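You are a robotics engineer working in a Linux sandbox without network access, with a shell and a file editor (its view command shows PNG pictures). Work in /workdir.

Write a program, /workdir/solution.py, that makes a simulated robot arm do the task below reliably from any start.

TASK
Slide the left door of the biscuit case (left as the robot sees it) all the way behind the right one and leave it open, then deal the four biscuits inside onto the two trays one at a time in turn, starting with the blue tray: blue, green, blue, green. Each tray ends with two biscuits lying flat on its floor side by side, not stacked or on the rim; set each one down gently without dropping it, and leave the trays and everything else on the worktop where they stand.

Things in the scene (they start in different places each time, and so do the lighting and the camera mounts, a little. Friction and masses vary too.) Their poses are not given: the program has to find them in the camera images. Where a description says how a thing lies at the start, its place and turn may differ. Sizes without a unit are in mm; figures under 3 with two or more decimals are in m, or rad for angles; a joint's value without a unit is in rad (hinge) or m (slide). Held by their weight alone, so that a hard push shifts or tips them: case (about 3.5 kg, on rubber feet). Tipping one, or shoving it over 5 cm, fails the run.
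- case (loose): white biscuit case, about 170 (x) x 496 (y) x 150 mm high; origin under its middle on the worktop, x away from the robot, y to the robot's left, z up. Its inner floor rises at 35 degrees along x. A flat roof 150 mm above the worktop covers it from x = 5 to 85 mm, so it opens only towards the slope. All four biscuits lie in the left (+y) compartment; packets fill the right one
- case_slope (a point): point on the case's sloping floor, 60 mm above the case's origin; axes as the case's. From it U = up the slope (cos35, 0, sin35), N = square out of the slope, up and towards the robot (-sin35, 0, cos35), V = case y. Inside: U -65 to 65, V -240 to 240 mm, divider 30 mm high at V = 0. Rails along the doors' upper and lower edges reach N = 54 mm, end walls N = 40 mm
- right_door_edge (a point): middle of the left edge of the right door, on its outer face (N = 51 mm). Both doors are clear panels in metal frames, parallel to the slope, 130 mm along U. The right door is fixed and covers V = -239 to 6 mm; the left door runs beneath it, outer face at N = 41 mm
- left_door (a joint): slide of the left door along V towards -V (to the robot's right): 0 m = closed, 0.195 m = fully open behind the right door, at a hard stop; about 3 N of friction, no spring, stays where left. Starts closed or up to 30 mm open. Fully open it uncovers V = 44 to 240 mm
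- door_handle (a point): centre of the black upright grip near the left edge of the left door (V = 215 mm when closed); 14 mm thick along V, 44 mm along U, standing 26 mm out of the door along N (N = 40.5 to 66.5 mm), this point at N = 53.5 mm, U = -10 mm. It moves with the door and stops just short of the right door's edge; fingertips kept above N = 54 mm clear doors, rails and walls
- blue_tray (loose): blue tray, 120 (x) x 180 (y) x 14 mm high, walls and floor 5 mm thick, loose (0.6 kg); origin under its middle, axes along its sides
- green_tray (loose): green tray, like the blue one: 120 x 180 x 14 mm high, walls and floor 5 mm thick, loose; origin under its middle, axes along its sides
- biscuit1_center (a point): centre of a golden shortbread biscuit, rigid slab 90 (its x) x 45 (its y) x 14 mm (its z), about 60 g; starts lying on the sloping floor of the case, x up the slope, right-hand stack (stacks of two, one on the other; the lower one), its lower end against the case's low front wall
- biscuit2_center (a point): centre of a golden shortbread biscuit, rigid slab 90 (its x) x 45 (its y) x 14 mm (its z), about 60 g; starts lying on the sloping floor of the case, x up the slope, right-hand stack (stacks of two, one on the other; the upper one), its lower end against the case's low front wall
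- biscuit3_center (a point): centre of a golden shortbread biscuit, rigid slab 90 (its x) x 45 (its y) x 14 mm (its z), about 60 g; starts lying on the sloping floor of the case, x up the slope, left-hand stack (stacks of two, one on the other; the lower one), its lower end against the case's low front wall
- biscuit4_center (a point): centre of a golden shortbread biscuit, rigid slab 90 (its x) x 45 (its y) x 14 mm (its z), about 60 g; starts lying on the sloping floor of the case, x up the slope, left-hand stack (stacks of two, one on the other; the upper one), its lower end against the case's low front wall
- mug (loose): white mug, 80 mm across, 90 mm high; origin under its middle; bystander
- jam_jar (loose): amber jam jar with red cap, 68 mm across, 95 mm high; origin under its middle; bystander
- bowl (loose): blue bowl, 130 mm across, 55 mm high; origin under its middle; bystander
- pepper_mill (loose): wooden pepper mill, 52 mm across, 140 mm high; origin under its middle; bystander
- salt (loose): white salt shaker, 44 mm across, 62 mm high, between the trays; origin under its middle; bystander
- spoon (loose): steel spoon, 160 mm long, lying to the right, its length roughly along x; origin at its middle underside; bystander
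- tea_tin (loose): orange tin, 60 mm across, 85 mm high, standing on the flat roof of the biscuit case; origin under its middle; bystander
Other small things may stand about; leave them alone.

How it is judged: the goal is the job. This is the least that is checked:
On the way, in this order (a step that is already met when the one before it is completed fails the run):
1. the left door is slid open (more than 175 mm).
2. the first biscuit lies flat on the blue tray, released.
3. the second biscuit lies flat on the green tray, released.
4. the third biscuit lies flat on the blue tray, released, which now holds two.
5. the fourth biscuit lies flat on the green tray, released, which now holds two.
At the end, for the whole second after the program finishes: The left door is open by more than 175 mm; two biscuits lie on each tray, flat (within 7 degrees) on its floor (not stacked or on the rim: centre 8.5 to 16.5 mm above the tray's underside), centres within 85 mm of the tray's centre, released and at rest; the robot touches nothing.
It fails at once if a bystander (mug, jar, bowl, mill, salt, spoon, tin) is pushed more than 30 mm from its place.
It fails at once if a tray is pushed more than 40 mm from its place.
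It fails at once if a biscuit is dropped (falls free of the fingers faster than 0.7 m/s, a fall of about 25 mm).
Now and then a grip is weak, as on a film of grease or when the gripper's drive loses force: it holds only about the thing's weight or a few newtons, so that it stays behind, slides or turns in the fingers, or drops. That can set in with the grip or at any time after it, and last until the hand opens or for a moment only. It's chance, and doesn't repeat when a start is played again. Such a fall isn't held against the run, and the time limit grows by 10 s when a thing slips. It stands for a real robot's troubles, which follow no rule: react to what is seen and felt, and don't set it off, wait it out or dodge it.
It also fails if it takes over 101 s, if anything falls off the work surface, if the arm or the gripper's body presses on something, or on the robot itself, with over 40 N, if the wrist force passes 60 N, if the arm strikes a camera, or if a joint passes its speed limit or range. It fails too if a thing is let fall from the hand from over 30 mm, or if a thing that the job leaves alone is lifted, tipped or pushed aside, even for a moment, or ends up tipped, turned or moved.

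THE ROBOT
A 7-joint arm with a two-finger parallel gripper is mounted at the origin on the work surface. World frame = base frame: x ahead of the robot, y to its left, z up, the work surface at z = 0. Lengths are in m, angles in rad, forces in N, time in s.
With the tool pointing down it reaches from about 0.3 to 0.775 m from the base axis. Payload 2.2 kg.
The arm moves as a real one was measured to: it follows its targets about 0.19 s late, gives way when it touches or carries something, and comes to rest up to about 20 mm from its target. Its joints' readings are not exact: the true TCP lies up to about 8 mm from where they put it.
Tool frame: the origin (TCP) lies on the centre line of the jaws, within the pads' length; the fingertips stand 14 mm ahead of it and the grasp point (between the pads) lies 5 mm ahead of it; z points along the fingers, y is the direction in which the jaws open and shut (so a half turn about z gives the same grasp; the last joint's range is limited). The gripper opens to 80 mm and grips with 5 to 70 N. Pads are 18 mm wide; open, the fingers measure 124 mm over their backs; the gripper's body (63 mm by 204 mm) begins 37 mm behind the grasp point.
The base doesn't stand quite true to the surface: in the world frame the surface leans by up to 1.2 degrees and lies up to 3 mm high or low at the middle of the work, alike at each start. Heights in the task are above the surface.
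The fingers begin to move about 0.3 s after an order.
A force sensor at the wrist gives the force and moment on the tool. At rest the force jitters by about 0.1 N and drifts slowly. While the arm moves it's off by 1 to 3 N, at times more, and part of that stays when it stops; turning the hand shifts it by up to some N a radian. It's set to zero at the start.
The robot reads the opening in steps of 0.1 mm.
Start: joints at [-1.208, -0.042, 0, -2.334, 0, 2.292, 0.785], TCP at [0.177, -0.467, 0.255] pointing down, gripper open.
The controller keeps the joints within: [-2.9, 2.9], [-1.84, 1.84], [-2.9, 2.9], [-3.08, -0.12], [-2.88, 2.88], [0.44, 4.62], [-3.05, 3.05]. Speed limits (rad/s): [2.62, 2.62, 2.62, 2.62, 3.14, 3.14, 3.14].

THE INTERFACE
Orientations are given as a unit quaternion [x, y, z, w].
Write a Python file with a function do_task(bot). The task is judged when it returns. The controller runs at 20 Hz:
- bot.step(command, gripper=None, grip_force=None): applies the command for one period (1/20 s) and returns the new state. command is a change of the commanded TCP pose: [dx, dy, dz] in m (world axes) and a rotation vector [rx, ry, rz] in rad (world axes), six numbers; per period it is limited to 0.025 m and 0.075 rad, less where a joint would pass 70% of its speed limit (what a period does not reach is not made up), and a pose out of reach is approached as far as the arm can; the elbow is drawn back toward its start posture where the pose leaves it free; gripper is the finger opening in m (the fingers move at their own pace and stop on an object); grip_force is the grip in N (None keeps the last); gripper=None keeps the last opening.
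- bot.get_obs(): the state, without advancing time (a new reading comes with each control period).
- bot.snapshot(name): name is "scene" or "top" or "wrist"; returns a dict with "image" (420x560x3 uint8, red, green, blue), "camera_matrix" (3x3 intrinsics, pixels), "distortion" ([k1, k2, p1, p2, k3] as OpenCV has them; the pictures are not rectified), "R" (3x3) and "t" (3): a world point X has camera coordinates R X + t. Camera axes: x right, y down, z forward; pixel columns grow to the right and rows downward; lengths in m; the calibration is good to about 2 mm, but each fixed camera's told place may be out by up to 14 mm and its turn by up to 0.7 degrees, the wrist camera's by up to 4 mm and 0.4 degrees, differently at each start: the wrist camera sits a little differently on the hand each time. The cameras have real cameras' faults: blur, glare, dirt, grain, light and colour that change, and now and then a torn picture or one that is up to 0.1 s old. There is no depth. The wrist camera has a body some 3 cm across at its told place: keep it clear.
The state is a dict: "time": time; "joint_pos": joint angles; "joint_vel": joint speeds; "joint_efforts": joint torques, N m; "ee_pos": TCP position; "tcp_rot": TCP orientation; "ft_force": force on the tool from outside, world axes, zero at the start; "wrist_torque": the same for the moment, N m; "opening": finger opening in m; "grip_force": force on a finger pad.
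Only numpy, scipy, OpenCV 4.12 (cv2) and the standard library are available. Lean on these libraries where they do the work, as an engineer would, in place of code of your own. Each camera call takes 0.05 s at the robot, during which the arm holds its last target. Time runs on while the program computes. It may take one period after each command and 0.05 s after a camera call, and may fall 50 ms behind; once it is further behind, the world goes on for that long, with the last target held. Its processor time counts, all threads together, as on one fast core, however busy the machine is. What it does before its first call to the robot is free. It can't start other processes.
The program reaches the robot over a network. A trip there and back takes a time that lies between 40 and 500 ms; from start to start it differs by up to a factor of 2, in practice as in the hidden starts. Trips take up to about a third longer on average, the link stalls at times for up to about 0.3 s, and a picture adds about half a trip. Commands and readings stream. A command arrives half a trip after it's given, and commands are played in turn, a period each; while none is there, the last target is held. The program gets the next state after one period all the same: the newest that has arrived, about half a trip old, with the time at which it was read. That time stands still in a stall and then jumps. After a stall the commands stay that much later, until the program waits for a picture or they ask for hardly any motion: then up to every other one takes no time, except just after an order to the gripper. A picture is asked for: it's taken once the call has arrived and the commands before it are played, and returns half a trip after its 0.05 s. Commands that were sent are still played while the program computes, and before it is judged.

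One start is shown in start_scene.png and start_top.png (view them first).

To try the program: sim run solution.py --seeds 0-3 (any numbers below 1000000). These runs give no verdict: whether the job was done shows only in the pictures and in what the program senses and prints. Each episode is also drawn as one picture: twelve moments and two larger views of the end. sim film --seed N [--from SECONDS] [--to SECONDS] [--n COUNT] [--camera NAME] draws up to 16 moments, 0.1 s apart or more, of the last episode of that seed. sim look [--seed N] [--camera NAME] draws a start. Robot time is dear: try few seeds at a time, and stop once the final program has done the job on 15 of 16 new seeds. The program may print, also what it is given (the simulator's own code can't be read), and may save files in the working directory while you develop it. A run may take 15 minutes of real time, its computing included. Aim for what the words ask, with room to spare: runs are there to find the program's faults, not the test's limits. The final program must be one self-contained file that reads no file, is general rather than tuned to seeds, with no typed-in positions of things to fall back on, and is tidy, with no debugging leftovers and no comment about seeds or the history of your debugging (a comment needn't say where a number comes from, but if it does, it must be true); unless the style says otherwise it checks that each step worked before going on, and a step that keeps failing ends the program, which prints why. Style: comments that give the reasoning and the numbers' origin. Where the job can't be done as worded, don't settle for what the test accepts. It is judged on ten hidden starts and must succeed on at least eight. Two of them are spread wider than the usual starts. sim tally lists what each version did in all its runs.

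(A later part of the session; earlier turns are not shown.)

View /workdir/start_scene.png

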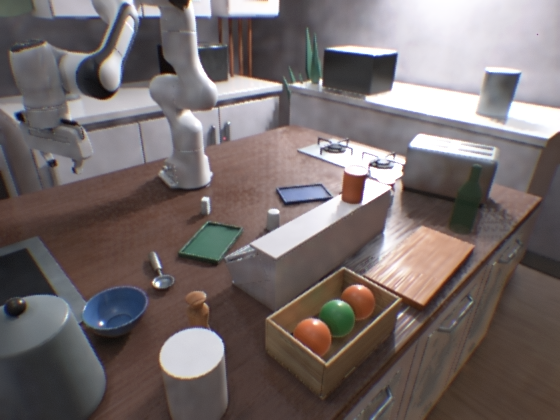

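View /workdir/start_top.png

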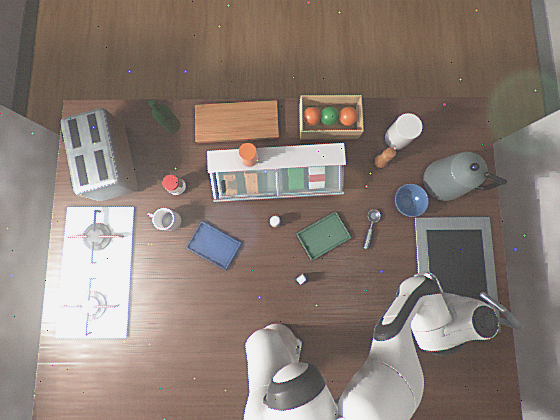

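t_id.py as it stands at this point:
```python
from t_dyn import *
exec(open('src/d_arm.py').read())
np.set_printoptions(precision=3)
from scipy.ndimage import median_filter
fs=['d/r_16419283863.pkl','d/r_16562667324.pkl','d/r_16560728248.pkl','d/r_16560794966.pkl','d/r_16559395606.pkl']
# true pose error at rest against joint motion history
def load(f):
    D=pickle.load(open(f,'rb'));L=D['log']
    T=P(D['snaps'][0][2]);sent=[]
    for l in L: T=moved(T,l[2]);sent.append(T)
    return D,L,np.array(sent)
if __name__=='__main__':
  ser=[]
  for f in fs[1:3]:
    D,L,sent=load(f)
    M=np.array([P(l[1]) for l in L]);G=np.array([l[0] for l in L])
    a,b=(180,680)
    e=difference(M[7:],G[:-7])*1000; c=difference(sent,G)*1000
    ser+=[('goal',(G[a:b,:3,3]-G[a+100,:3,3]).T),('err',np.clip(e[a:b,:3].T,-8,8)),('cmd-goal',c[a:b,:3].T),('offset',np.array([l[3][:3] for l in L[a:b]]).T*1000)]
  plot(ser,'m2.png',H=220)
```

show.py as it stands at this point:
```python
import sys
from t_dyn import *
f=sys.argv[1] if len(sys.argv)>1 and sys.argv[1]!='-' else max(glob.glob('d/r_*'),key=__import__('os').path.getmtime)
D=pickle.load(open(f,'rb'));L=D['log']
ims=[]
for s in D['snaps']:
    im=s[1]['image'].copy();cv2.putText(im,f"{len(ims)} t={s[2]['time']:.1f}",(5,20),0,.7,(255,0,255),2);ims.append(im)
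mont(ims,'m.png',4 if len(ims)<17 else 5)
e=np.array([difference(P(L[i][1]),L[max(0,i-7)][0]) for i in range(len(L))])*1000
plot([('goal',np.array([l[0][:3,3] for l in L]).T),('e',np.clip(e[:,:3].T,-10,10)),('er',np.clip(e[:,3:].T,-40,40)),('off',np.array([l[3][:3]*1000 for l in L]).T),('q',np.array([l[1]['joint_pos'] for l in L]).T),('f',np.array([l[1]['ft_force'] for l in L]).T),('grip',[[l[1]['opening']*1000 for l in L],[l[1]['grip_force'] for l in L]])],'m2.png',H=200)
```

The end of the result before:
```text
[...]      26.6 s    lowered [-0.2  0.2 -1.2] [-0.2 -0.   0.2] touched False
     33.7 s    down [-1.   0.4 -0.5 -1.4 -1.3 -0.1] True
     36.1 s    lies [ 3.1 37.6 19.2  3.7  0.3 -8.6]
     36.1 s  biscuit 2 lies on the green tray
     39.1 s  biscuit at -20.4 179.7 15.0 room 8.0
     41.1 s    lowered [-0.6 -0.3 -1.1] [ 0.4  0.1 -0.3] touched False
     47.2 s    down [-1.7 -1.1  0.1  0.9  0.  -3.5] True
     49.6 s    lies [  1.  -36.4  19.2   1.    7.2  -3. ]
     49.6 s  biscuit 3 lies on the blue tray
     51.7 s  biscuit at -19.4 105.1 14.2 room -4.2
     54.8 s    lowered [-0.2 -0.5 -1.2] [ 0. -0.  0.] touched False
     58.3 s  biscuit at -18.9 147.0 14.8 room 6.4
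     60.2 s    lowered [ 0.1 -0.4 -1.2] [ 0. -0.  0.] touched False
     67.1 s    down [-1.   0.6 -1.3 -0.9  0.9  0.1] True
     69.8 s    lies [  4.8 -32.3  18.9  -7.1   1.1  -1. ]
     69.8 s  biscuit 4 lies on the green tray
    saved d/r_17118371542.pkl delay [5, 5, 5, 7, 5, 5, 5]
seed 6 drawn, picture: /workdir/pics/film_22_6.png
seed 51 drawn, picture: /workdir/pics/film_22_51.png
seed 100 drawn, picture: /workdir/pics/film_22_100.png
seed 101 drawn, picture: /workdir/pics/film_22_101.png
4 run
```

```bash
cd /workdir; cat > t_dl.py <<'E'
from t_id import *
import sys
D=pickle.load(open(sys.argv[1],'rb'));L=D['log'];n=len(L)
q=np.array([l[1]['joint_pos'] for l in L]);qm=np.array([l[6] for l in L]);t=np.array([l[1]['time'] for l in L])
M=kinematics(q)[0];Tm=kinematics(qm)[0];G=np.array([l[0] for l in L])
dt=np.diff(t,prepend=t[0])
for s in D['snaps']:
    if s[4]<n: dt[s[4]]=-.05
plot([('q',q.T),('qm-q',np.clip(qm[:-5]-q[5:],-.4,.4).T),('model-meas',np.clip(difference(Tm[:-5],M[5:])[:,:3].T*1000,-20,20)),('goal-meas',np.clip(difference(G[:-8],M[8:])[:,:3].T*1000,-20,20)),('off',np.array([l[3][:3] for l in L]).T*1000),('trim',np.array([l[4][:3] for l in L]).T*1000),('dt',[dt]),('f',np.array([l[1]['ft_force'] for l in L]).T)],'m2.png',W=2200,H=200)
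E
python3 t_dl.py d/r_17137539421.pkl; python3 show.py d/r_17137539421.pkl;python3 t_dl.py d/r_17137539421.pkl
```

View /workdir/m2.png

View /workdir/m.png

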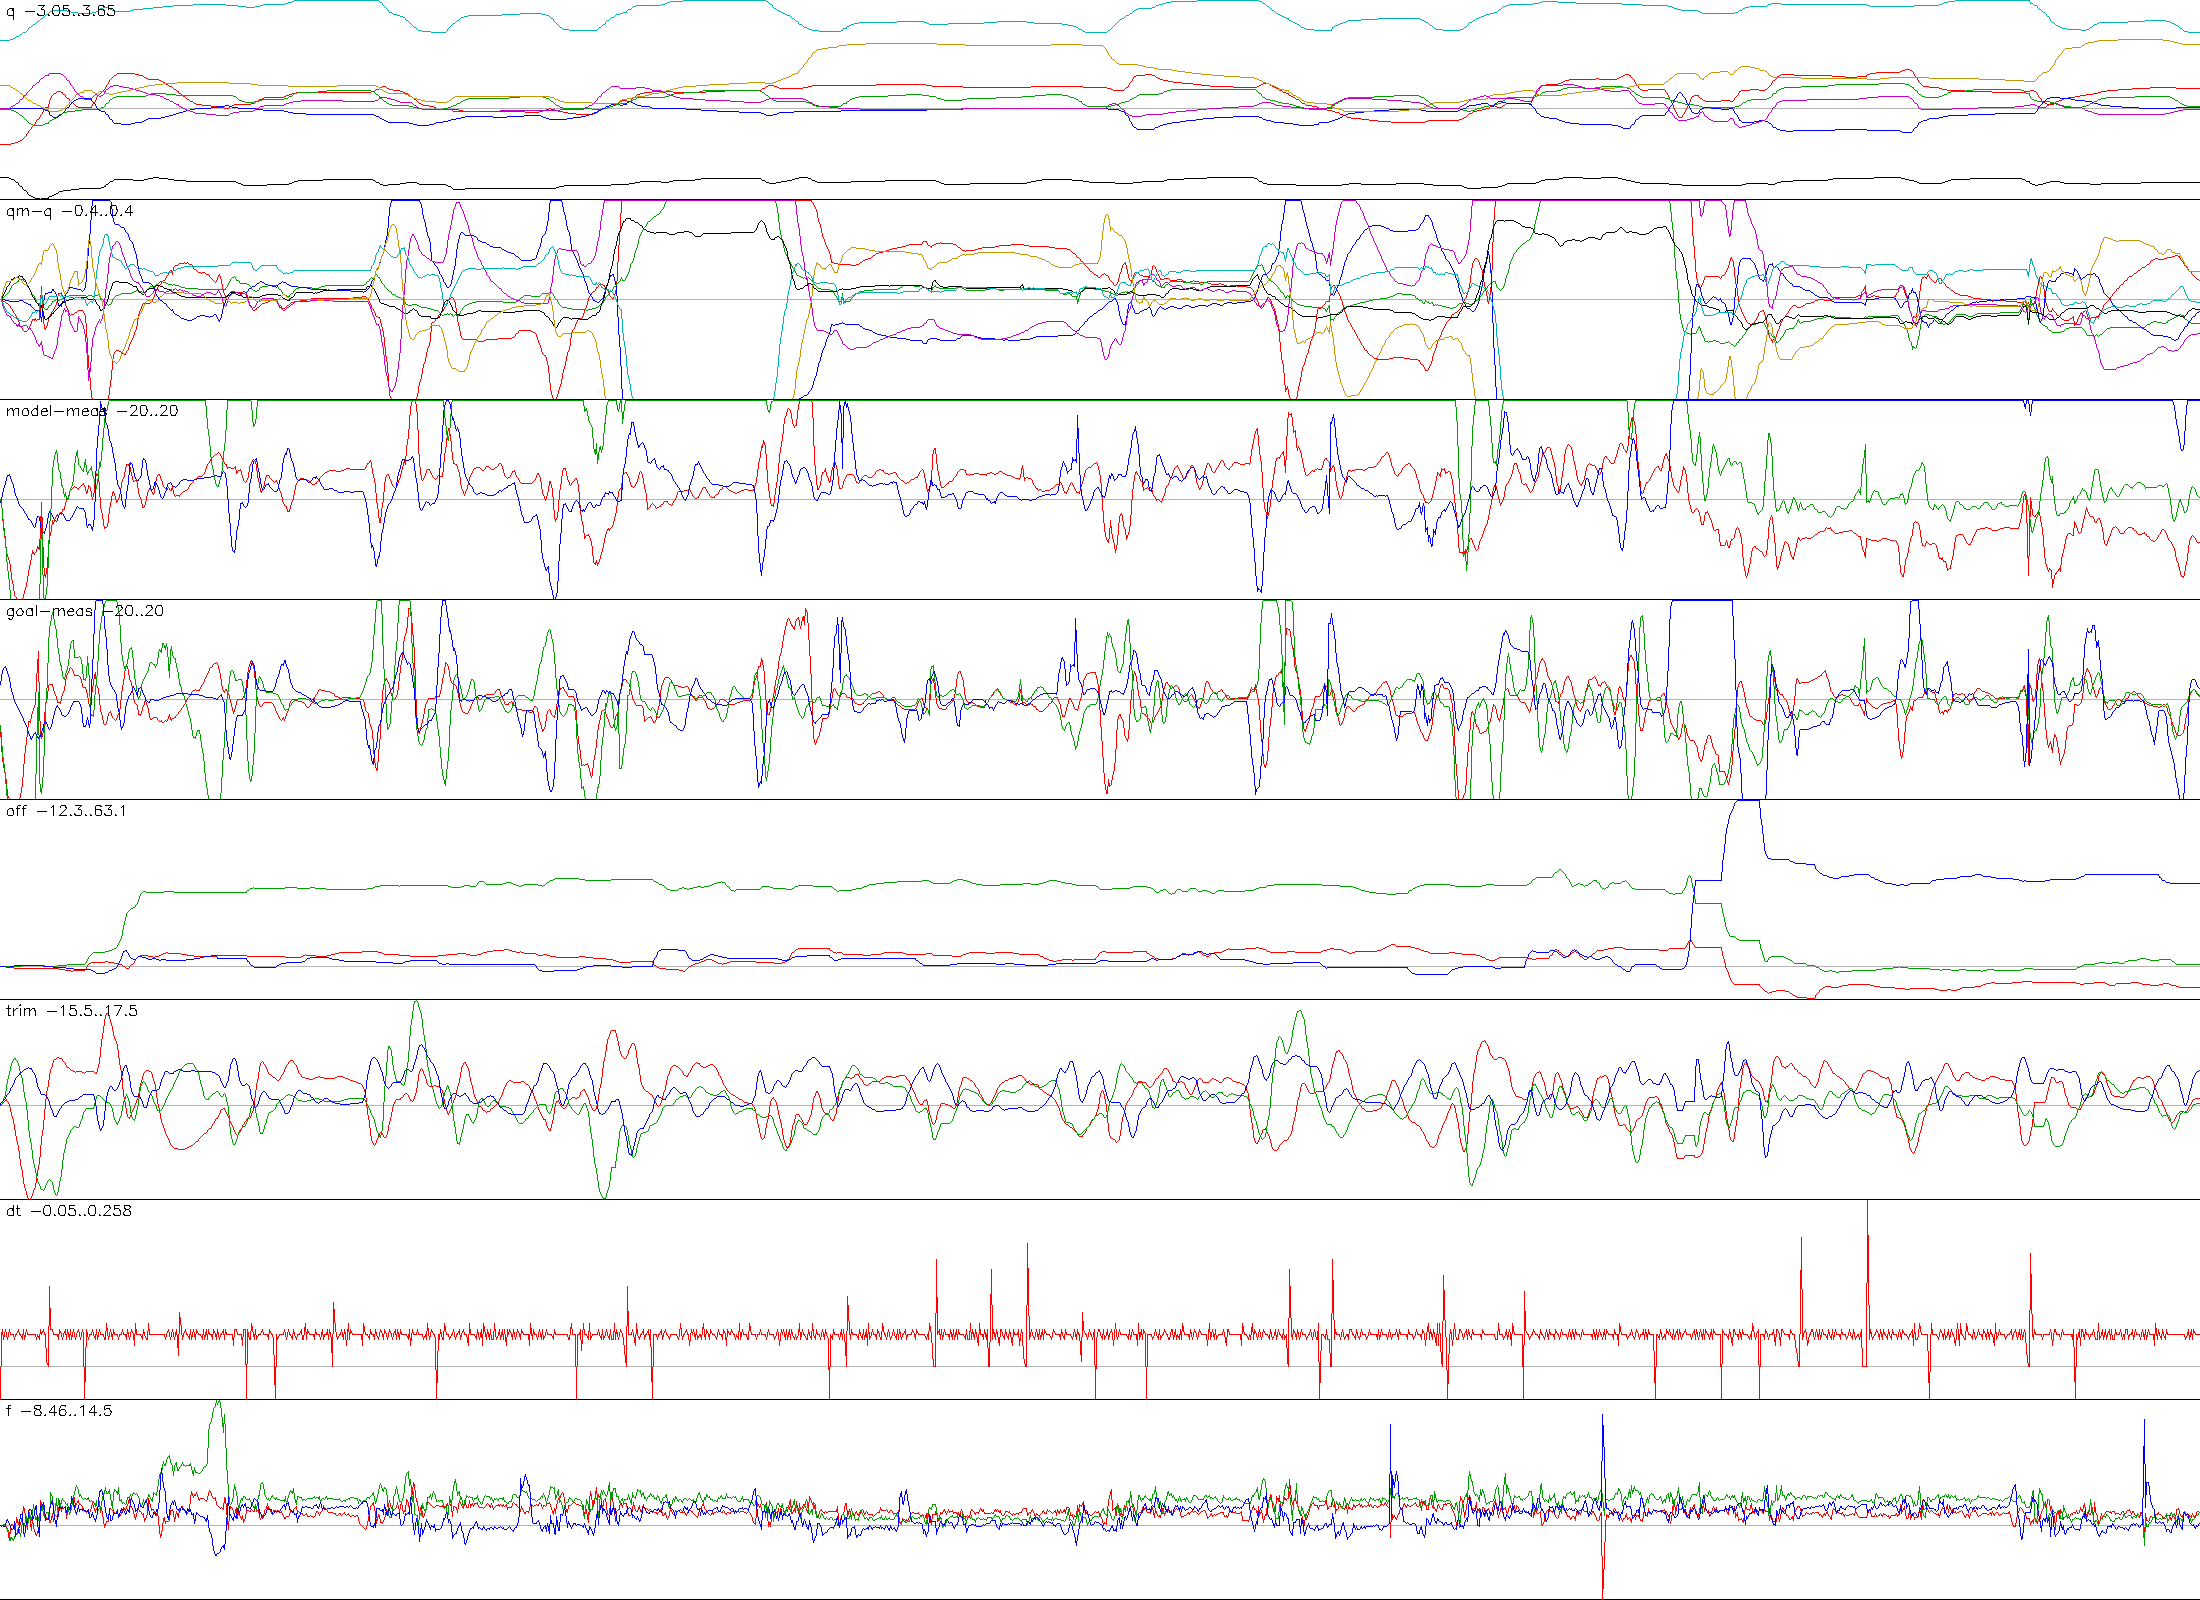

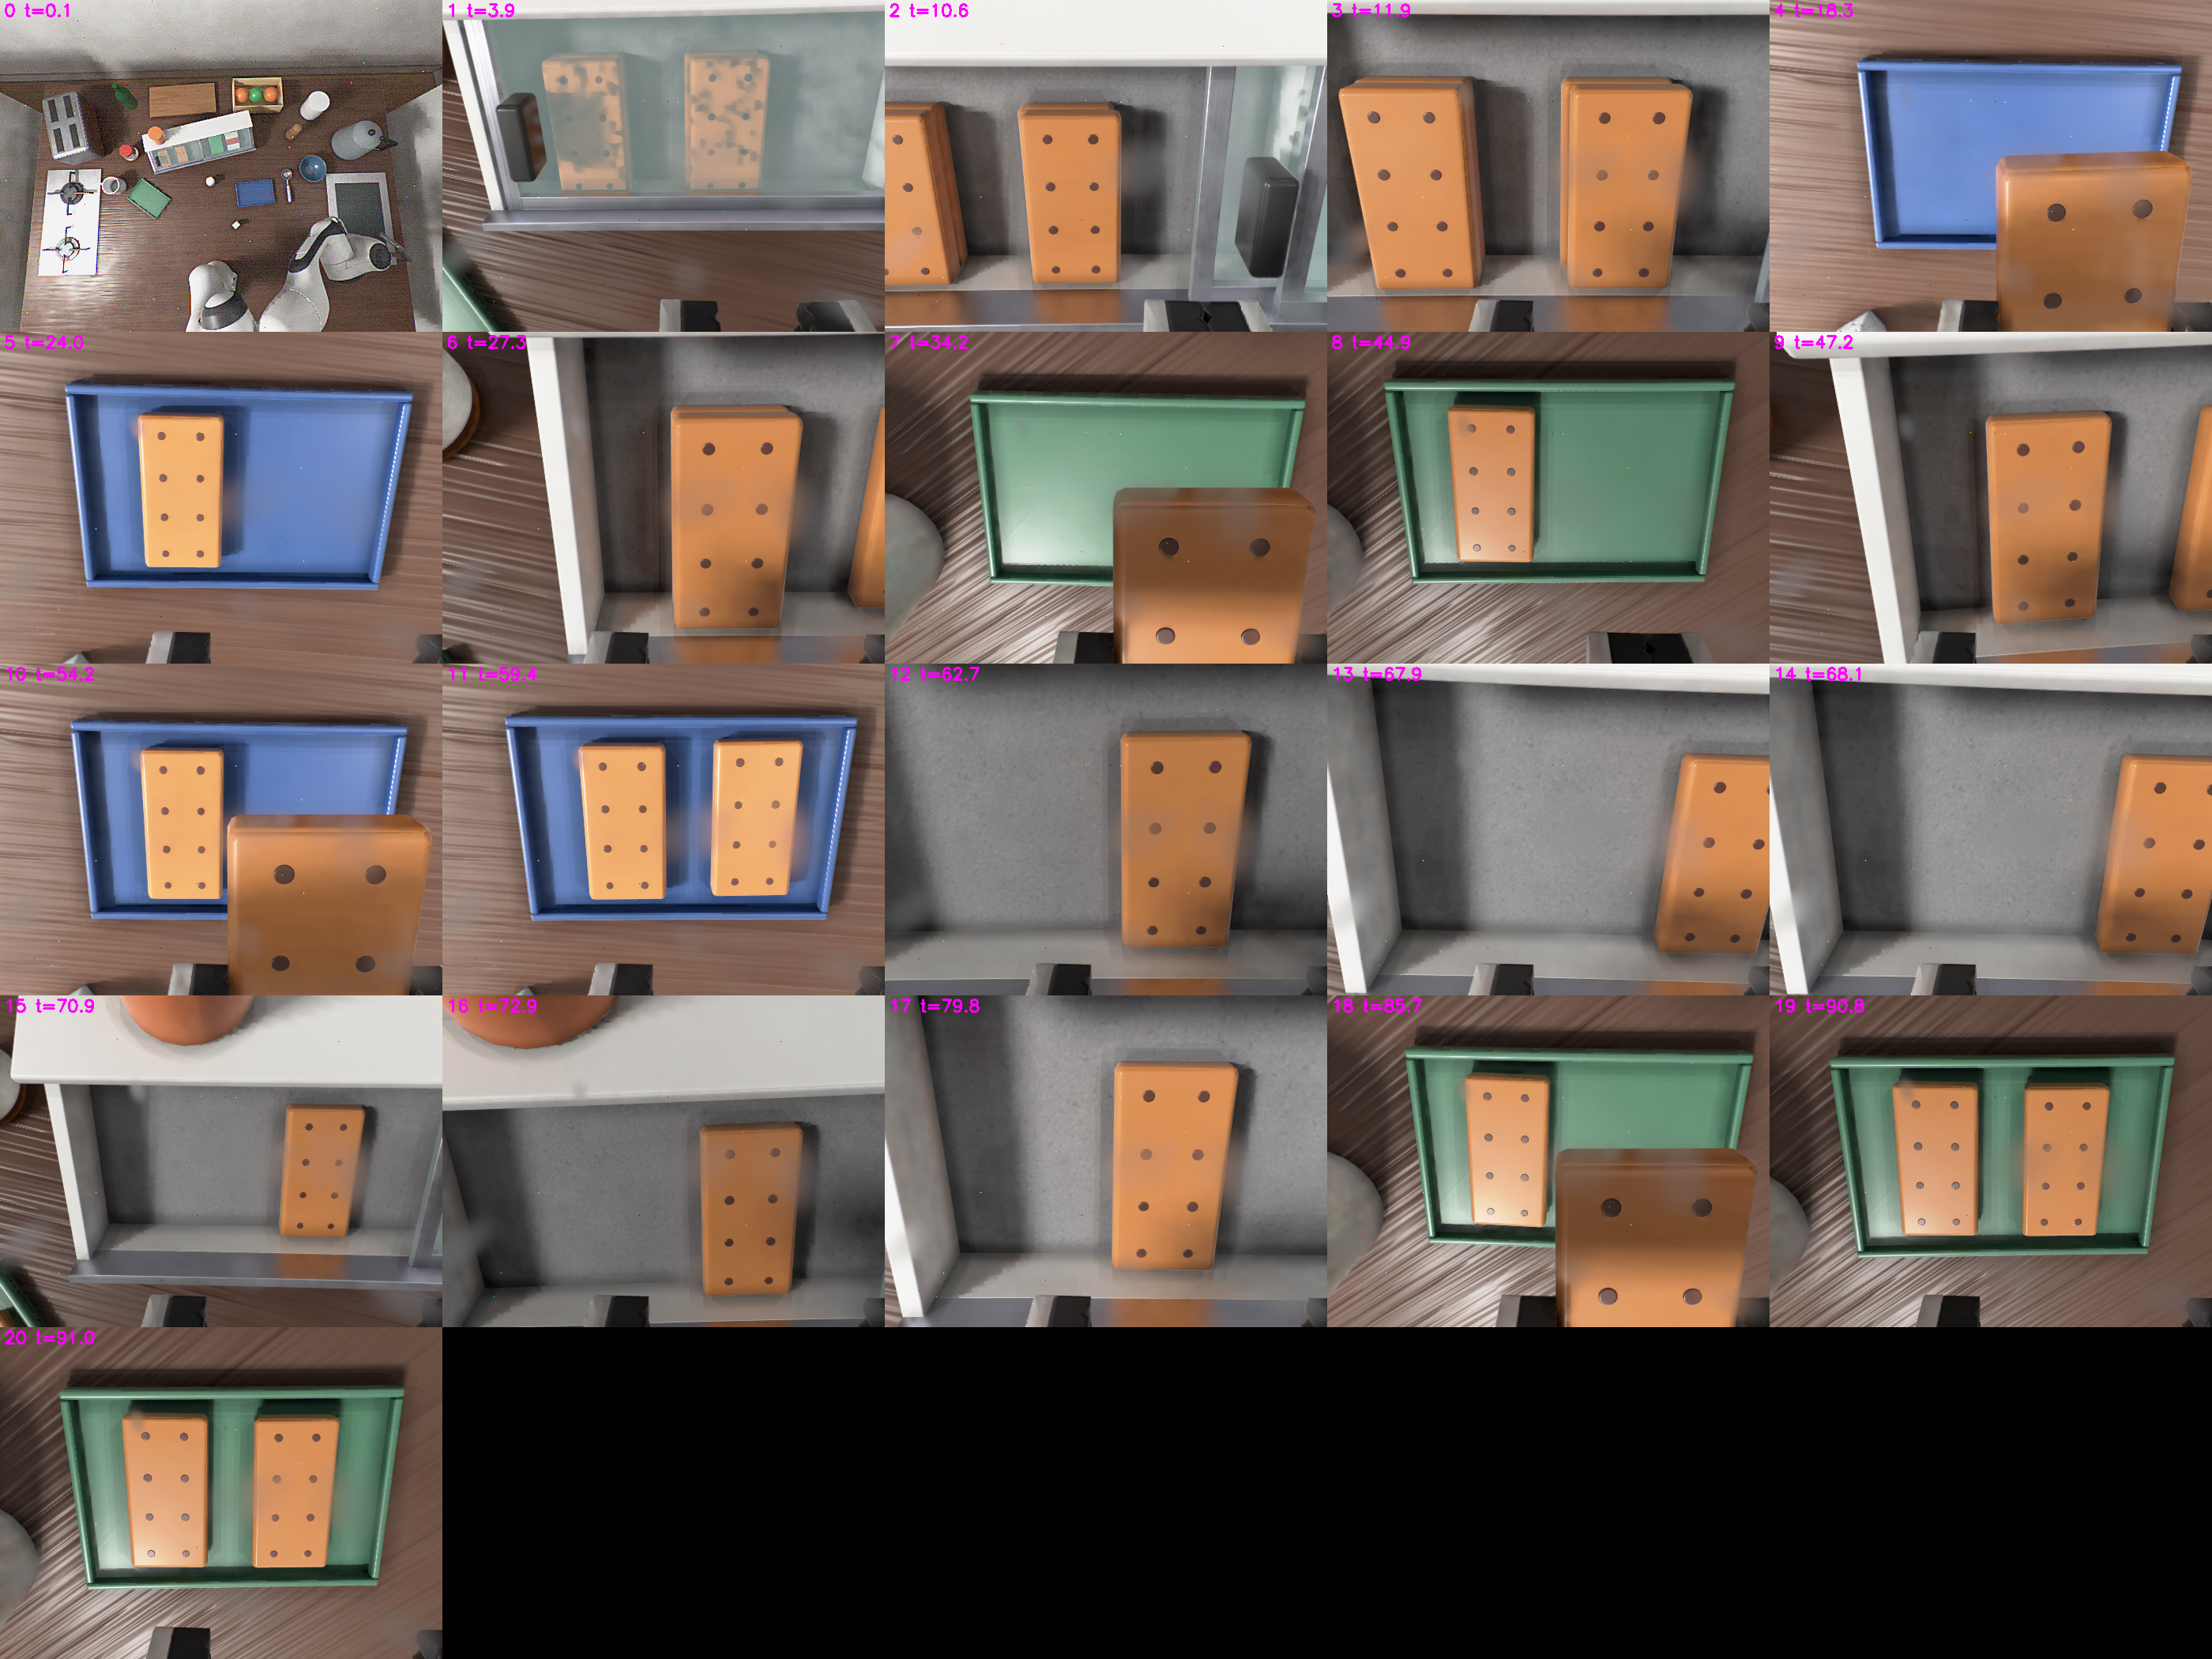

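```bash
cd /workdir; cat > t_null.py <<'E'
from t_id import *
segs=[]
for f in sorted(glob.glob('d/r_1[67]*')):
    D,L,sent=load(f);S=D['snaps']
    for a,b in zip(S,S[1:]):
        if b[4]-a[4]>20 and not(a[2]['time']<5 and a[4]>0) and b[4]-a[4]<140:
            segs.append((a[2]['joint_pos'],np.array([l[2] for l in L[a[4]:b[4]]]),b[2]['joint_pos']))
Q0=S[0][2]['joint_pos'];n=max(len(s[1]) for s in segs);print(len(segs))
C=np.zeros((n,len(segs),6));A=np.zeros((n,len(segs),1))
for k,s in enumerate(segs):C[:len(s[1]),k]=s[1];A[:len(s[1]),k]=1
qa=np.array([s[0] for s in segs]);qb=np.array([s[2] for s in segs])
def sim(w,rw=1,lam=1e-7,it=2,Wj=np.ones(7)):
    q=qa.copy();G=kinematics(q)[0];W=np.array([1,1,1,rw,rw,rw])
    for c,a in zip(C,A):
        G=G.copy();G[:,:3,:3]=Rotation.from_rotvec(c[:,3:]).as_matrix()@G[:,:3,:3];G[:,:3,3]+=c[:,:3]
        for i in range(it):
            T,J=kinematics(q);q=q+a*joint_change(J,difference(G,T),.05*w*(Q0-q)*(i==0))
    nv=np.linalg.svd(kinematics(qb)[1])[2][:,-1]
    return (nv*(q-qb)).sum(1),np.linalg.norm(q-qb,axis=1)
for it in (1,2):
  r=least_squares(lambda w:sim(w,it=it)[0],POSTURE_PULL,loss='cauchy',f_scale=.05,diff_step=None,x_scale=.1,max_nfev=20)
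  for w in (POSTURE_PULL,r.x): e=sim(w,it=it);print(it,w,np.percentile(abs(e[0]),[50,80,95]),np.percentile(e[1],[50,80,95,99]))
E
OMP_NUM_THREADS=1 python3 t_null.py
```

```text
164
1 [0.  0.6 0.6 0.6 0.6 0.6 0. ] [0.038 0.121 0.38 ] [0.077 0.152 0.469 2.548]
1 [ 0.005  0.818  0.559 -0.077  0.63   0.568  0.007] [0.03  0.122 0.379] [0.074 0.149 0.45  2.56 ]
2 [0.  0.6 0.6 0.6 0.6 0.6 0. ] [0.038 0.115 0.423] [0.077 0.151 0.467 2.549]
2 [ 0.005  0.834  0.562 -0.023  0.633  0.571  0.008] [0.029 0.121 0.399] [0.074 0.152 0.444 2.562]
```

```bash
cd /workdir && wc -l src/*.py && cat src/a_base.py src/d_arm.py
```

```bash
cd /workdir && cat src/f_task.py
```

```bash
cd /workdir && cat src/e_see.py src/z_log.py
```

```bash
cd /workdir && cat src/b_view.py src/c_match.py; sim tally
```

```text
   66 src/a_base.py
  101 src/b_view.py
   88 src/c_match.py
  291 src/d_arm.py
  205 src/e_see.py
  481 src/f_task.py
   27 src/p2.py
   65 src/p3.py
   21 src/z_log.py
 1345 total
import cv2
import numpy as np
from scipy.optimize import least_squares
from scipy.spatial.transform import Rotation

cv2.setNumThreads(1)  # processor time counts over all threads
MM = 1e-3


class Failure(Exception):
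    """A step that cannot be done; the message says why."""


# ---------------------------------------------------------------- poses (4 x 4 matrices)

def pose(x=0.0, y=0.0, z=0.0, rx=0.0, ry=0.0, rz=0.0):
    """Shift in m and rotation vector in rad."""
    T = np.eye(4)
    T[:3, :3] = cv2.Rodrigues(np.array([rx, ry, rz], float))[0]
    T[:3, 3] = x, y, z
    return T


def inv(T):
    return np.linalg.inv(T)


def apply(T, points):
    return np.asarray(points, float) @ T[:3, :3].T + T[:3, 3]


def yaw_of(T):
    return np.arctan2(T[1, 0], T[0, 0])


def difference(A, B):
    """The six numbers that take pose B to pose A, in world axes as bot.step wants them (also row by row)."""
    turn = Rotation.from_matrix(A[..., :3, :3] @ np.swapaxes(B[..., :3, :3], -1, -2)).as_rotvec()
    return np.concatenate([A[..., :3, 3] - B[..., :3, 3], turn], axis=-1)


def moved(T, change):
    """Pose T after a change of six numbers in world axes, or after each row of such changes."""
    out = np.tile(np.eye(4), (*change.shape[:-1], 1, 1))
    out[..., :3, :3] = Rotation.from_rotvec(change[..., 3:]).as_matrix() @ T[:3, :3]
    out[..., :3, 3] = T[:3, 3] + change[..., :3]
    return out


# ---------------------------------------------------------------- the things, as the task gives them

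SLOPE_ANGLE = np.radians(35)
SLOPE = pose(z=60 * MM, ry=-SLOPE_ANGLE)  # case frame to (U, V, N)
DOWN = pose(rx=np.pi)                     # fingers along -z, wrist camera on the +x side

ROOF = pose(45 * MM, 0, 150 * MM)         # case frame to the middle of the roof
HANDLE_OPEN = 20 * MM                     # V of the handle at the hard stop: 215 - 195
THICKNESS = 14 * MM                       # of a biscuit, whose pose is that of the middle of its top face
TRAY_FLOOR = 5 * MM
STACK_U = -20 * MM                        # of a 90 mm biscuit against the front wall at U = -65 mm
# Measured in wrist pictures: V of the two stacks (each varies by some mm), and the holes in a biscuit's top.
STACK_V = {"right": 105 * MM, "left": 185 * MM}
HOLES = np.array([(x, y, 0) for x in (34.5, 11.5, -11.5, -34.5) for y in (10, -10)]) * MM
# Radius, height, colour weights and least contrast of the bystanders that the hand can come near.
BYSTANDERS = {"mug": (0.040, 0.090, (0, 0.3, 0.7), 20), "salt": (0.022, 0.062, (0, 0.3, 0.7), 20),
              "jar": (0.034, 0.095, (1, -1, 0), 20), "bowl": (0.065, 0.055, (-1, 0, 1), 20)}


# ---------------------------------------------------------------- the arm

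PERIOD = 0.05
# Gains per period, tuned on the model with its friction and damping 15 to 20 % off.
TRAIL_GAIN, LOOP_GAIN, TRIM_GAIN, OFFSET_GAIN = 0.3, 1.2, 0.3, 0.2
TIP = 14 * MM  # fingertips ahead of the TCP
# The Franka arm's published link table (a, d, quarter turns of alpha); it reproduces the reported TCP.
LINKS = [pose(rx=turns * np.pi / 2) @ pose(a, 0, d) for a, d, turns in
         [(0, .333, 0), (0, 0, -1), (0, .316, 1), (.0825, 0, 1), (-.0825, .384, -1), (0, 0, 1), (.088, 0, 1)]]
FLANGE_TO_TCP = pose(z=0.2054, rz=-np.pi / 4)
JOINT_LOW = np.array([-2.9, -1.84, -2.9, -3.08, -2.88, 0.44, -3.05])
JOINT_HIGH = np.array([2.9, 1.84, 2.9, -0.12, 2.88, 4.62, 3.05])
# The controller drops whatever exceeds 70 % of a joint's speed limit. Moves are paced at 50 %, and with
# their corrections they stay within 60 %.
JOINT_STEP = 0.5 * PERIOD * np.array([2.62] * 4 + [3.14] * 3)
POSTURE_PULL = 0.6 * np.array([0, 1, 1, 1, 1, 1, 0])  # per s, towards the start posture; fitted to logged moves


def kinematics(joints):
    """TCP poses and Jacobians for rows of joint angles."""
    turns = np.tile(np.eye(4), (*joints.shape, 1, 1))
    turns[..., 0, 0] = turns[..., 1, 1] = np.cos(joints)
    turns[..., 1, 0], turns[..., 0, 1] = np.sin(joints), -np.sin(joints)
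    frames = [np.eye(4)]
    for k, link in enumerate(LINKS):
        frames.append(frames[-1] @ link @ turns[..., k, :, :])
    T, frames = frames[-1] @ FLANGE_TO_TCP, np.stack(frames[1:], axis=-1)
    axes = frames[..., :3, 2, :]
    sweep = np.cross(axes, T[..., :3, 3:] - frames[..., :3, 3, :], axis=-2)
    return T, np.concatenate([sweep, axes], axis=-2)


def joint_change(J, change, pull):
    """What the controller does: the least joint motion for this change, plus as much of the pull as is free."""
    rest = change[..., None] - J @ pull[..., None]
    Jt = np.swapaxes(J, -1, -2)
    return pull + (Jt @ np.linalg.solve(J @ Jt + 1e-7 * np.eye(6), rest))[..., 0]


class Path:
    """Straight, eased legs through some poses; each starts before the last has ended, rounding the corner."""

    def __init__(self, start, poses, speed):
        self.start, self.legs, self.time = start, [], 0.0
        for a, b in zip((start, *poses), poses):
            change = difference(b, a)
            length, turn = np.linalg.norm(change[:3]), np.linalg.norm(change[3:])
            # A cubic ease peaks at 1.5 times its mean speed and accelerates by 6 length / time^2.
            # The bounds are 'speed', 1.3 rad/s, 1.5 m/s^2 and 6 rad/s^2.
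            time = max(1.5 * length / speed, 1.5 * turn / 1.3, np.sqrt(6 * length / 1.5), np.sqrt(turn), 0.15)
            if self.legs:
                self.time -= 0.35 * min(time, self.legs[-1][2])
            self.legs.append((change, self.time, time))
            self.time += time
        self.longest = max(self.legs, key=lambda leg: leg[2])

    @staticmethod
    def progress(leg, t):
        u = min(max((t - leg[1]) / leg[2], 0), 1)
        return u * u * (3 - 2 * u)

    def at(self, t, bow=None):
        """The pose at time t. 'bow' (six numbers, or rows of them) is added halfway along the longest leg."""
        T = self.start
        for leg in self.legs:
            T = moved(T, leg[0] * self.progress(leg, t))
        u = self.progress(self.longest, t)
        return T if bow is None else moved(T, 4 * u * (1 - u) * bow)


class ArmModel:
    """How the arm answers its commands: springs and dampers at the joints and the tool, and dry friction.

    The numbers are a least-squares fit to logged runs, which the model follows to about 1 mm.
    """
    JOINT_SPRING = np.diag([40, 30, 50, 25, 35, 25, 10.0])            # N m / rad
    JOINT_DAMPER = np.diag([3.6, 5.9, 3.6, 6.2, 3.3, 1.8, 0.9])       # N m s / rad
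    FRICTION = np.array([0.72, 0.63, 1.15, 0.9, 0.67, 0.9, 0.54])     # N m
    TOOL_SPRING, TOOL_DAMPER = np.repeat([380, 17.0], 3), np.repeat([34, 2.0], 3)
    JOINT_INERTIA, TOOL_MASS, SAG = 0.11 * np.eye(7), np.repeat([4.4, 0], 3), 1.7  # kg m^2, kg, N

    def __init__(self, joints):
        self.posture = np.array(joints)
        self.targets, self.joints, self.speeds = self.posture.copy(), self.posture.copy(), np.zeros(7)
        self.target_pose, self.J = kinematics(self.targets)
        self.pose = self.target_pose

    def target_step(self, change, pull=0):
        return joint_change(self.J, change, pull + PERIOD * POSTURE_PULL * (self.posture - self.targets))

    def command(self, target_pose, joint_error):
        """Take a new target; 'joint_error' keeps the model's elbow where the real one is."""
        self.targets = self.targets + self.target_step(difference(target_pose, self.target_pose), 0.04 * joint_error)
        self.target_pose, self.J = kinematics(self.targets)

    def advance(self):
        """One implicit time step; the joints' friction is solved for in turn (Gauss-Seidel)."""
        J, v = self.J, self.speeds
        spring = self.JOINT_SPRING + J.T * self.TOOL_SPRING @ J
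        inertia = (self.JOINT_INERTIA + J.T * self.TOOL_MASS @ J) / PERIOD
        drag = self.JOINT_DAMPER + J.T * self.TOOL_DAMPER @ J + inertia + spring * PERIOD / 2
        drive = spring @ (self.targets - self.joints) + inertia @ v - self.SAG * J[2]
        for j in 4 * list(range(7)):
            torque = drive[j] - drag[j] @ v + drag[j, j] * v[j]
            v[j] = (torque - min(max(torque, -self.FRICTION[j]), self.FRICTION[j])) / drag[j, j]
        self.joints = self.joints + v * PERIOD
        self.pose = kinematics(self.joints)[0]


class Arm:
    """Streams smooth moves and makes the soft, sticky arm follow them closely.

    Readings come too late for a tight loop, so the loop is closed around a model of the arm (a Smith
    predictor), and the readings only correct what the model gets wrong.
    """

    def __init__(self, bot):
        self.bot = bot
        self.state = bot.get_obs()
        self.model = ArmModel(self.state["joint_pos"])
        self.goal = self.trail = self.sent = self.model.pose  # wanted; the same, smoothed; commanded
        self.forecasts = [(self.model.pose, self.model.joints)] * 20
        self.readings = []
        self.delays = [5]          # periods from the model's forecast to the reading of the same moment
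        self.offset = np.zeros(6)  # forecast minus reading
        self.trim = np.zeros(6)    # integral part of the loop
        self.grip = {}
        self.forces = [np.array(self.state["ft_force"])]
        self.camera_shift = np.zeros(3)

    @property
    def pose(self):
        T = np.eye(4)
        T[:3, :3] = Rotation.from_quat(self.state["tcp_rot"]).as_matrix()
        T[:3, 3] = self.state["ee_pos"]
        return T

    @property
    def delay(self):
        # A stall of the link makes single measurements too long, hence the lower median.
        return sorted(self.delays)[(len(self.delays) - 1) // 2]

    @property
    def opening(self):
        return self.state["opening"]

    def force(self, readings=2):
        return np.mean(self.forces[-readings:], axis=0)

    def jaws(self, opening, force=None):
        """Order for the fingers; it goes out with the next period."""
        self.grip = {"gripper": opening, "grip_force": force}

    def tick(self, goal=None, learn=True, free_axis=None):
        """One period towards 'goal'. No error is learnt along 'free_axis', where contact is expected."""
        model = self.model
        error = difference(moved(self.trail, self.offset), model.pose)
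        self.goal = self.goal if goal is None else goal
        self.trail = moved(self.trail, TRAIL_GAIN * difference(self.goal, self.trail))
        step = difference(moved(self.goal, self.offset + self.trim + LOOP_GAIN * error), self.sent)
        excess = max(np.linalg.norm(step[:3]) / 0.025, np.linalg.norm(step[3:]) / 0.075,
                     np.abs(model.target_step(step) / (1.2 * JOINT_STEP)).max())
        if excess > 1:
            step /= excess
        else:
            self.trim += TRIM_GAIN * error
        last_time = self.state["time"]
        self.state = self.bot.step(step, **self.grip)
        self.grip = {}
        self.sent = moved(self.sent, step)
        self.forces.append(np.array(self.state["ft_force"]))
        self.readings.append(self.pose)

        then, joints_then = self.forecasts[-self.delay]
        fresh = self.state["time"] > last_time  # not so while the link stalls
        model.command(self.sent, fresh * (self.state["joint_pos"] - joints_then))
        model.advance()
        self.forecasts.append((model.pose, model.joints))
        if not (learn and fresh):
            return
        surprise = difference(then, self.readings[-1]) - self.offset
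        # While the arm moves, a doubt about the delay looks like an error along the path: that part is
        # left out, and at speed the rest too.
        speed = difference(self.forecasts[1 - self.delay][0], self.forecasts[-5 - self.delay][0]) / (6 * PERIOD)
        pace = np.linalg.norm(speed[:3]) + 0.15 * np.linalg.norm(speed[3:])
        surprise[:3] -= speed[:3] * (surprise[:3] @ speed[:3]) / (speed[:3] @ speed[:3] + 0.015 ** 2)
        if free_axis is not None:
            surprise[:3] -= free_axis * (surprise[:3] @ free_axis)
        self.offset += OFFSET_GAIN / (1 + (pace / 0.08) ** 2) * surprise

    def measure_delay(self):
        """Line the readings of the last move up with the forecasts."""
        seen = np.array(self.readings[-25:])[:, :3, 3]
        told = np.array([T[:3, 3] for T, _ in self.forecasts[-41:]])
        misfit = {k: np.median(np.linalg.norm(seen - told[16 - k:-k], axis=1)) for k in range(2, 16)}
        self.delays.append(min(misfit, key=misfit.get))

    def move(self, *poses, speed=0.45, stop=None, bow=None, **learning):
        """Go through these poses. Returns False if 'stop()' ended the move early."""
        path, t = Path(self.goal, poses, speed), 0.0
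        while t < path.time:
            need = np.abs(self.model.target_step(difference(path.at(t + PERIOD, bow), self.goal))) / JOINT_STEP
            t += PERIOD / np.clip(need.max(), 1, 6)
            self.tick(path.at(t, bow), **learning)
            if stop is not None and stop():
                return False
        return True

    def swing(self, *poses, then, clearance, stop=None):
        """A long move, bowed so that the joints stay tame on it and on the way on through 'then'.

        Over the trays the upper arm stands upright, and at the case forearm and hand are in line. Near
        these singular postures a straight move can flip the elbow or wind a joint to its limit, so
        bowed variants are rehearsed on the arm's model, and the best that is clear of things is taken.
        """
        path = Path(self.goal, poses, 0.45)
        middle = path.at(path.longest[1] + path.longest[2] / 2)
        radial = pose(rz=np.arctan2(middle[1, 3], middle[0, 3]))[:3, :3]
        bows = np.array([np.r_[radial @ (out, 0, up), radial @ (roll, pitch, 0)]
                         for out in (0, -0.04, 0.04, 0.08) for up in (0, 0.04)
                         for roll in (0, -0.12, 0.12, -0.25, 0.25) for pitch in (0, -0.25, 0.25)])
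        times = np.linspace(0, path.time, 25)[1:]
        onward = Path(poses[-1], then, 0.1)
        # The work at the goal takes some 4 s, in which the pull on the elbow goes on.
        targets = ([(path.at(t, bows), times[0]) for t in times]
                   + [(onward.at(t), 4 / 12) for t in np.linspace(0, onward.time, 12)])
        joints = np.tile(self.model.targets, (len(bows), 1))
        cost = np.abs(bows) @ (2, 2, 2, 0.5, 0.5, 0.5)
        margin, elbow = np.ones(len(bows)), np.zeros(len(bows))
        for target, time in targets:
            T, J = kinematics(joints)
            step = joint_change(J, difference(target, T), time * POSTURE_PULL * (self.model.posture - joints))
            joints += step
            cost += 2 * np.maximum(PERIOD * np.abs(step / JOINT_STEP).max(axis=1) - time, 0)  # time lost
            margin = np.minimum(margin, np.minimum(joints - JOINT_LOW, JOINT_HIGH - joints).min(axis=1))
            elbow = np.maximum(elbow, np.abs(joints[:, 2]))
        cost += 10 * np.maximum(0.3 - margin, 0) + elbow ** 2 + joints[:, 2] ** 2 + 0.1 * joints[:, 4] ** 2

        def room(bow):
            return min(clearance(path.at(t, bow)) for t in times[3:-3:2])

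        enough = min(0.025, room(bows[0]) - MM)
        bow = next(bows[k] for k in np.argsort(cost) if room(bows[k]) >= enough)
        finished = self.move(*poses, stop=stop, bow=bow)
        if finished and path.time > 1.3:
            self.measure_delay()
        return finished

    def settle(self, tolerance, timeout=1.5, stop=None, free_axis=None):
        """Wait until the readings are within 'tolerance' of the goal; False on 'stop()' or time-out."""
        for _ in range(int(timeout / PERIOD)):
            error = difference(self.goal, self.pose)
            if free_axis is not None:
                error[:3] -= free_axis * (error[:3] @ free_axis)
            if np.linalg.norm(error[:3]) < tolerance and np.linalg.norm(error[3:]) < 0.02 + 4 * tolerance:
                return True
            self.tick(free_axis=free_axis)
            if stop is not None and stop():
                break
        return False

    def wait(self, done, timeout):
        """Hold the command until 'done()'; False on time-out."""
        for _ in range(int(timeout / PERIOD)):
            if done():
                return True
            self.tick(learn=False)
        return done()

    def touch_guard(self, limit):
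        """A test for more than 'limit' N on top of the force read now (its zero wanders)."""
        rest = self.force(4)
        return lambda: np.linalg.norm(self.force() - rest) > limit

    def look(self, camera="wrist"):
        """A picture, taken at under 8 mm/s: it may be 0.1 s older than the camera pose that comes with it."""
        def still():
            return all(np.linalg.norm(difference(a, b) * (1, 1, 1, 0.2, 0.2, 0.2)) < 0.008 * PERIOD
                       for (a, _), (b, _) in zip(self.forecasts[-3:], self.forecasts[-2:]))

        self.wait(still, 1.0)
        shot = self.bot.snapshot(camera)
        if is_torn(shot["image"]):
            shot = self.bot.snapshot(camera)
        self.state = self.bot.get_obs()
        for _ in range(self.delay):  # the time that the picture took
            self.model.advance()
            self.forecasts.append((self.model.pose, self.model.joints))
        return View(shot, self.camera_shift if camera == "wrist" else (0, 0, 0))
```

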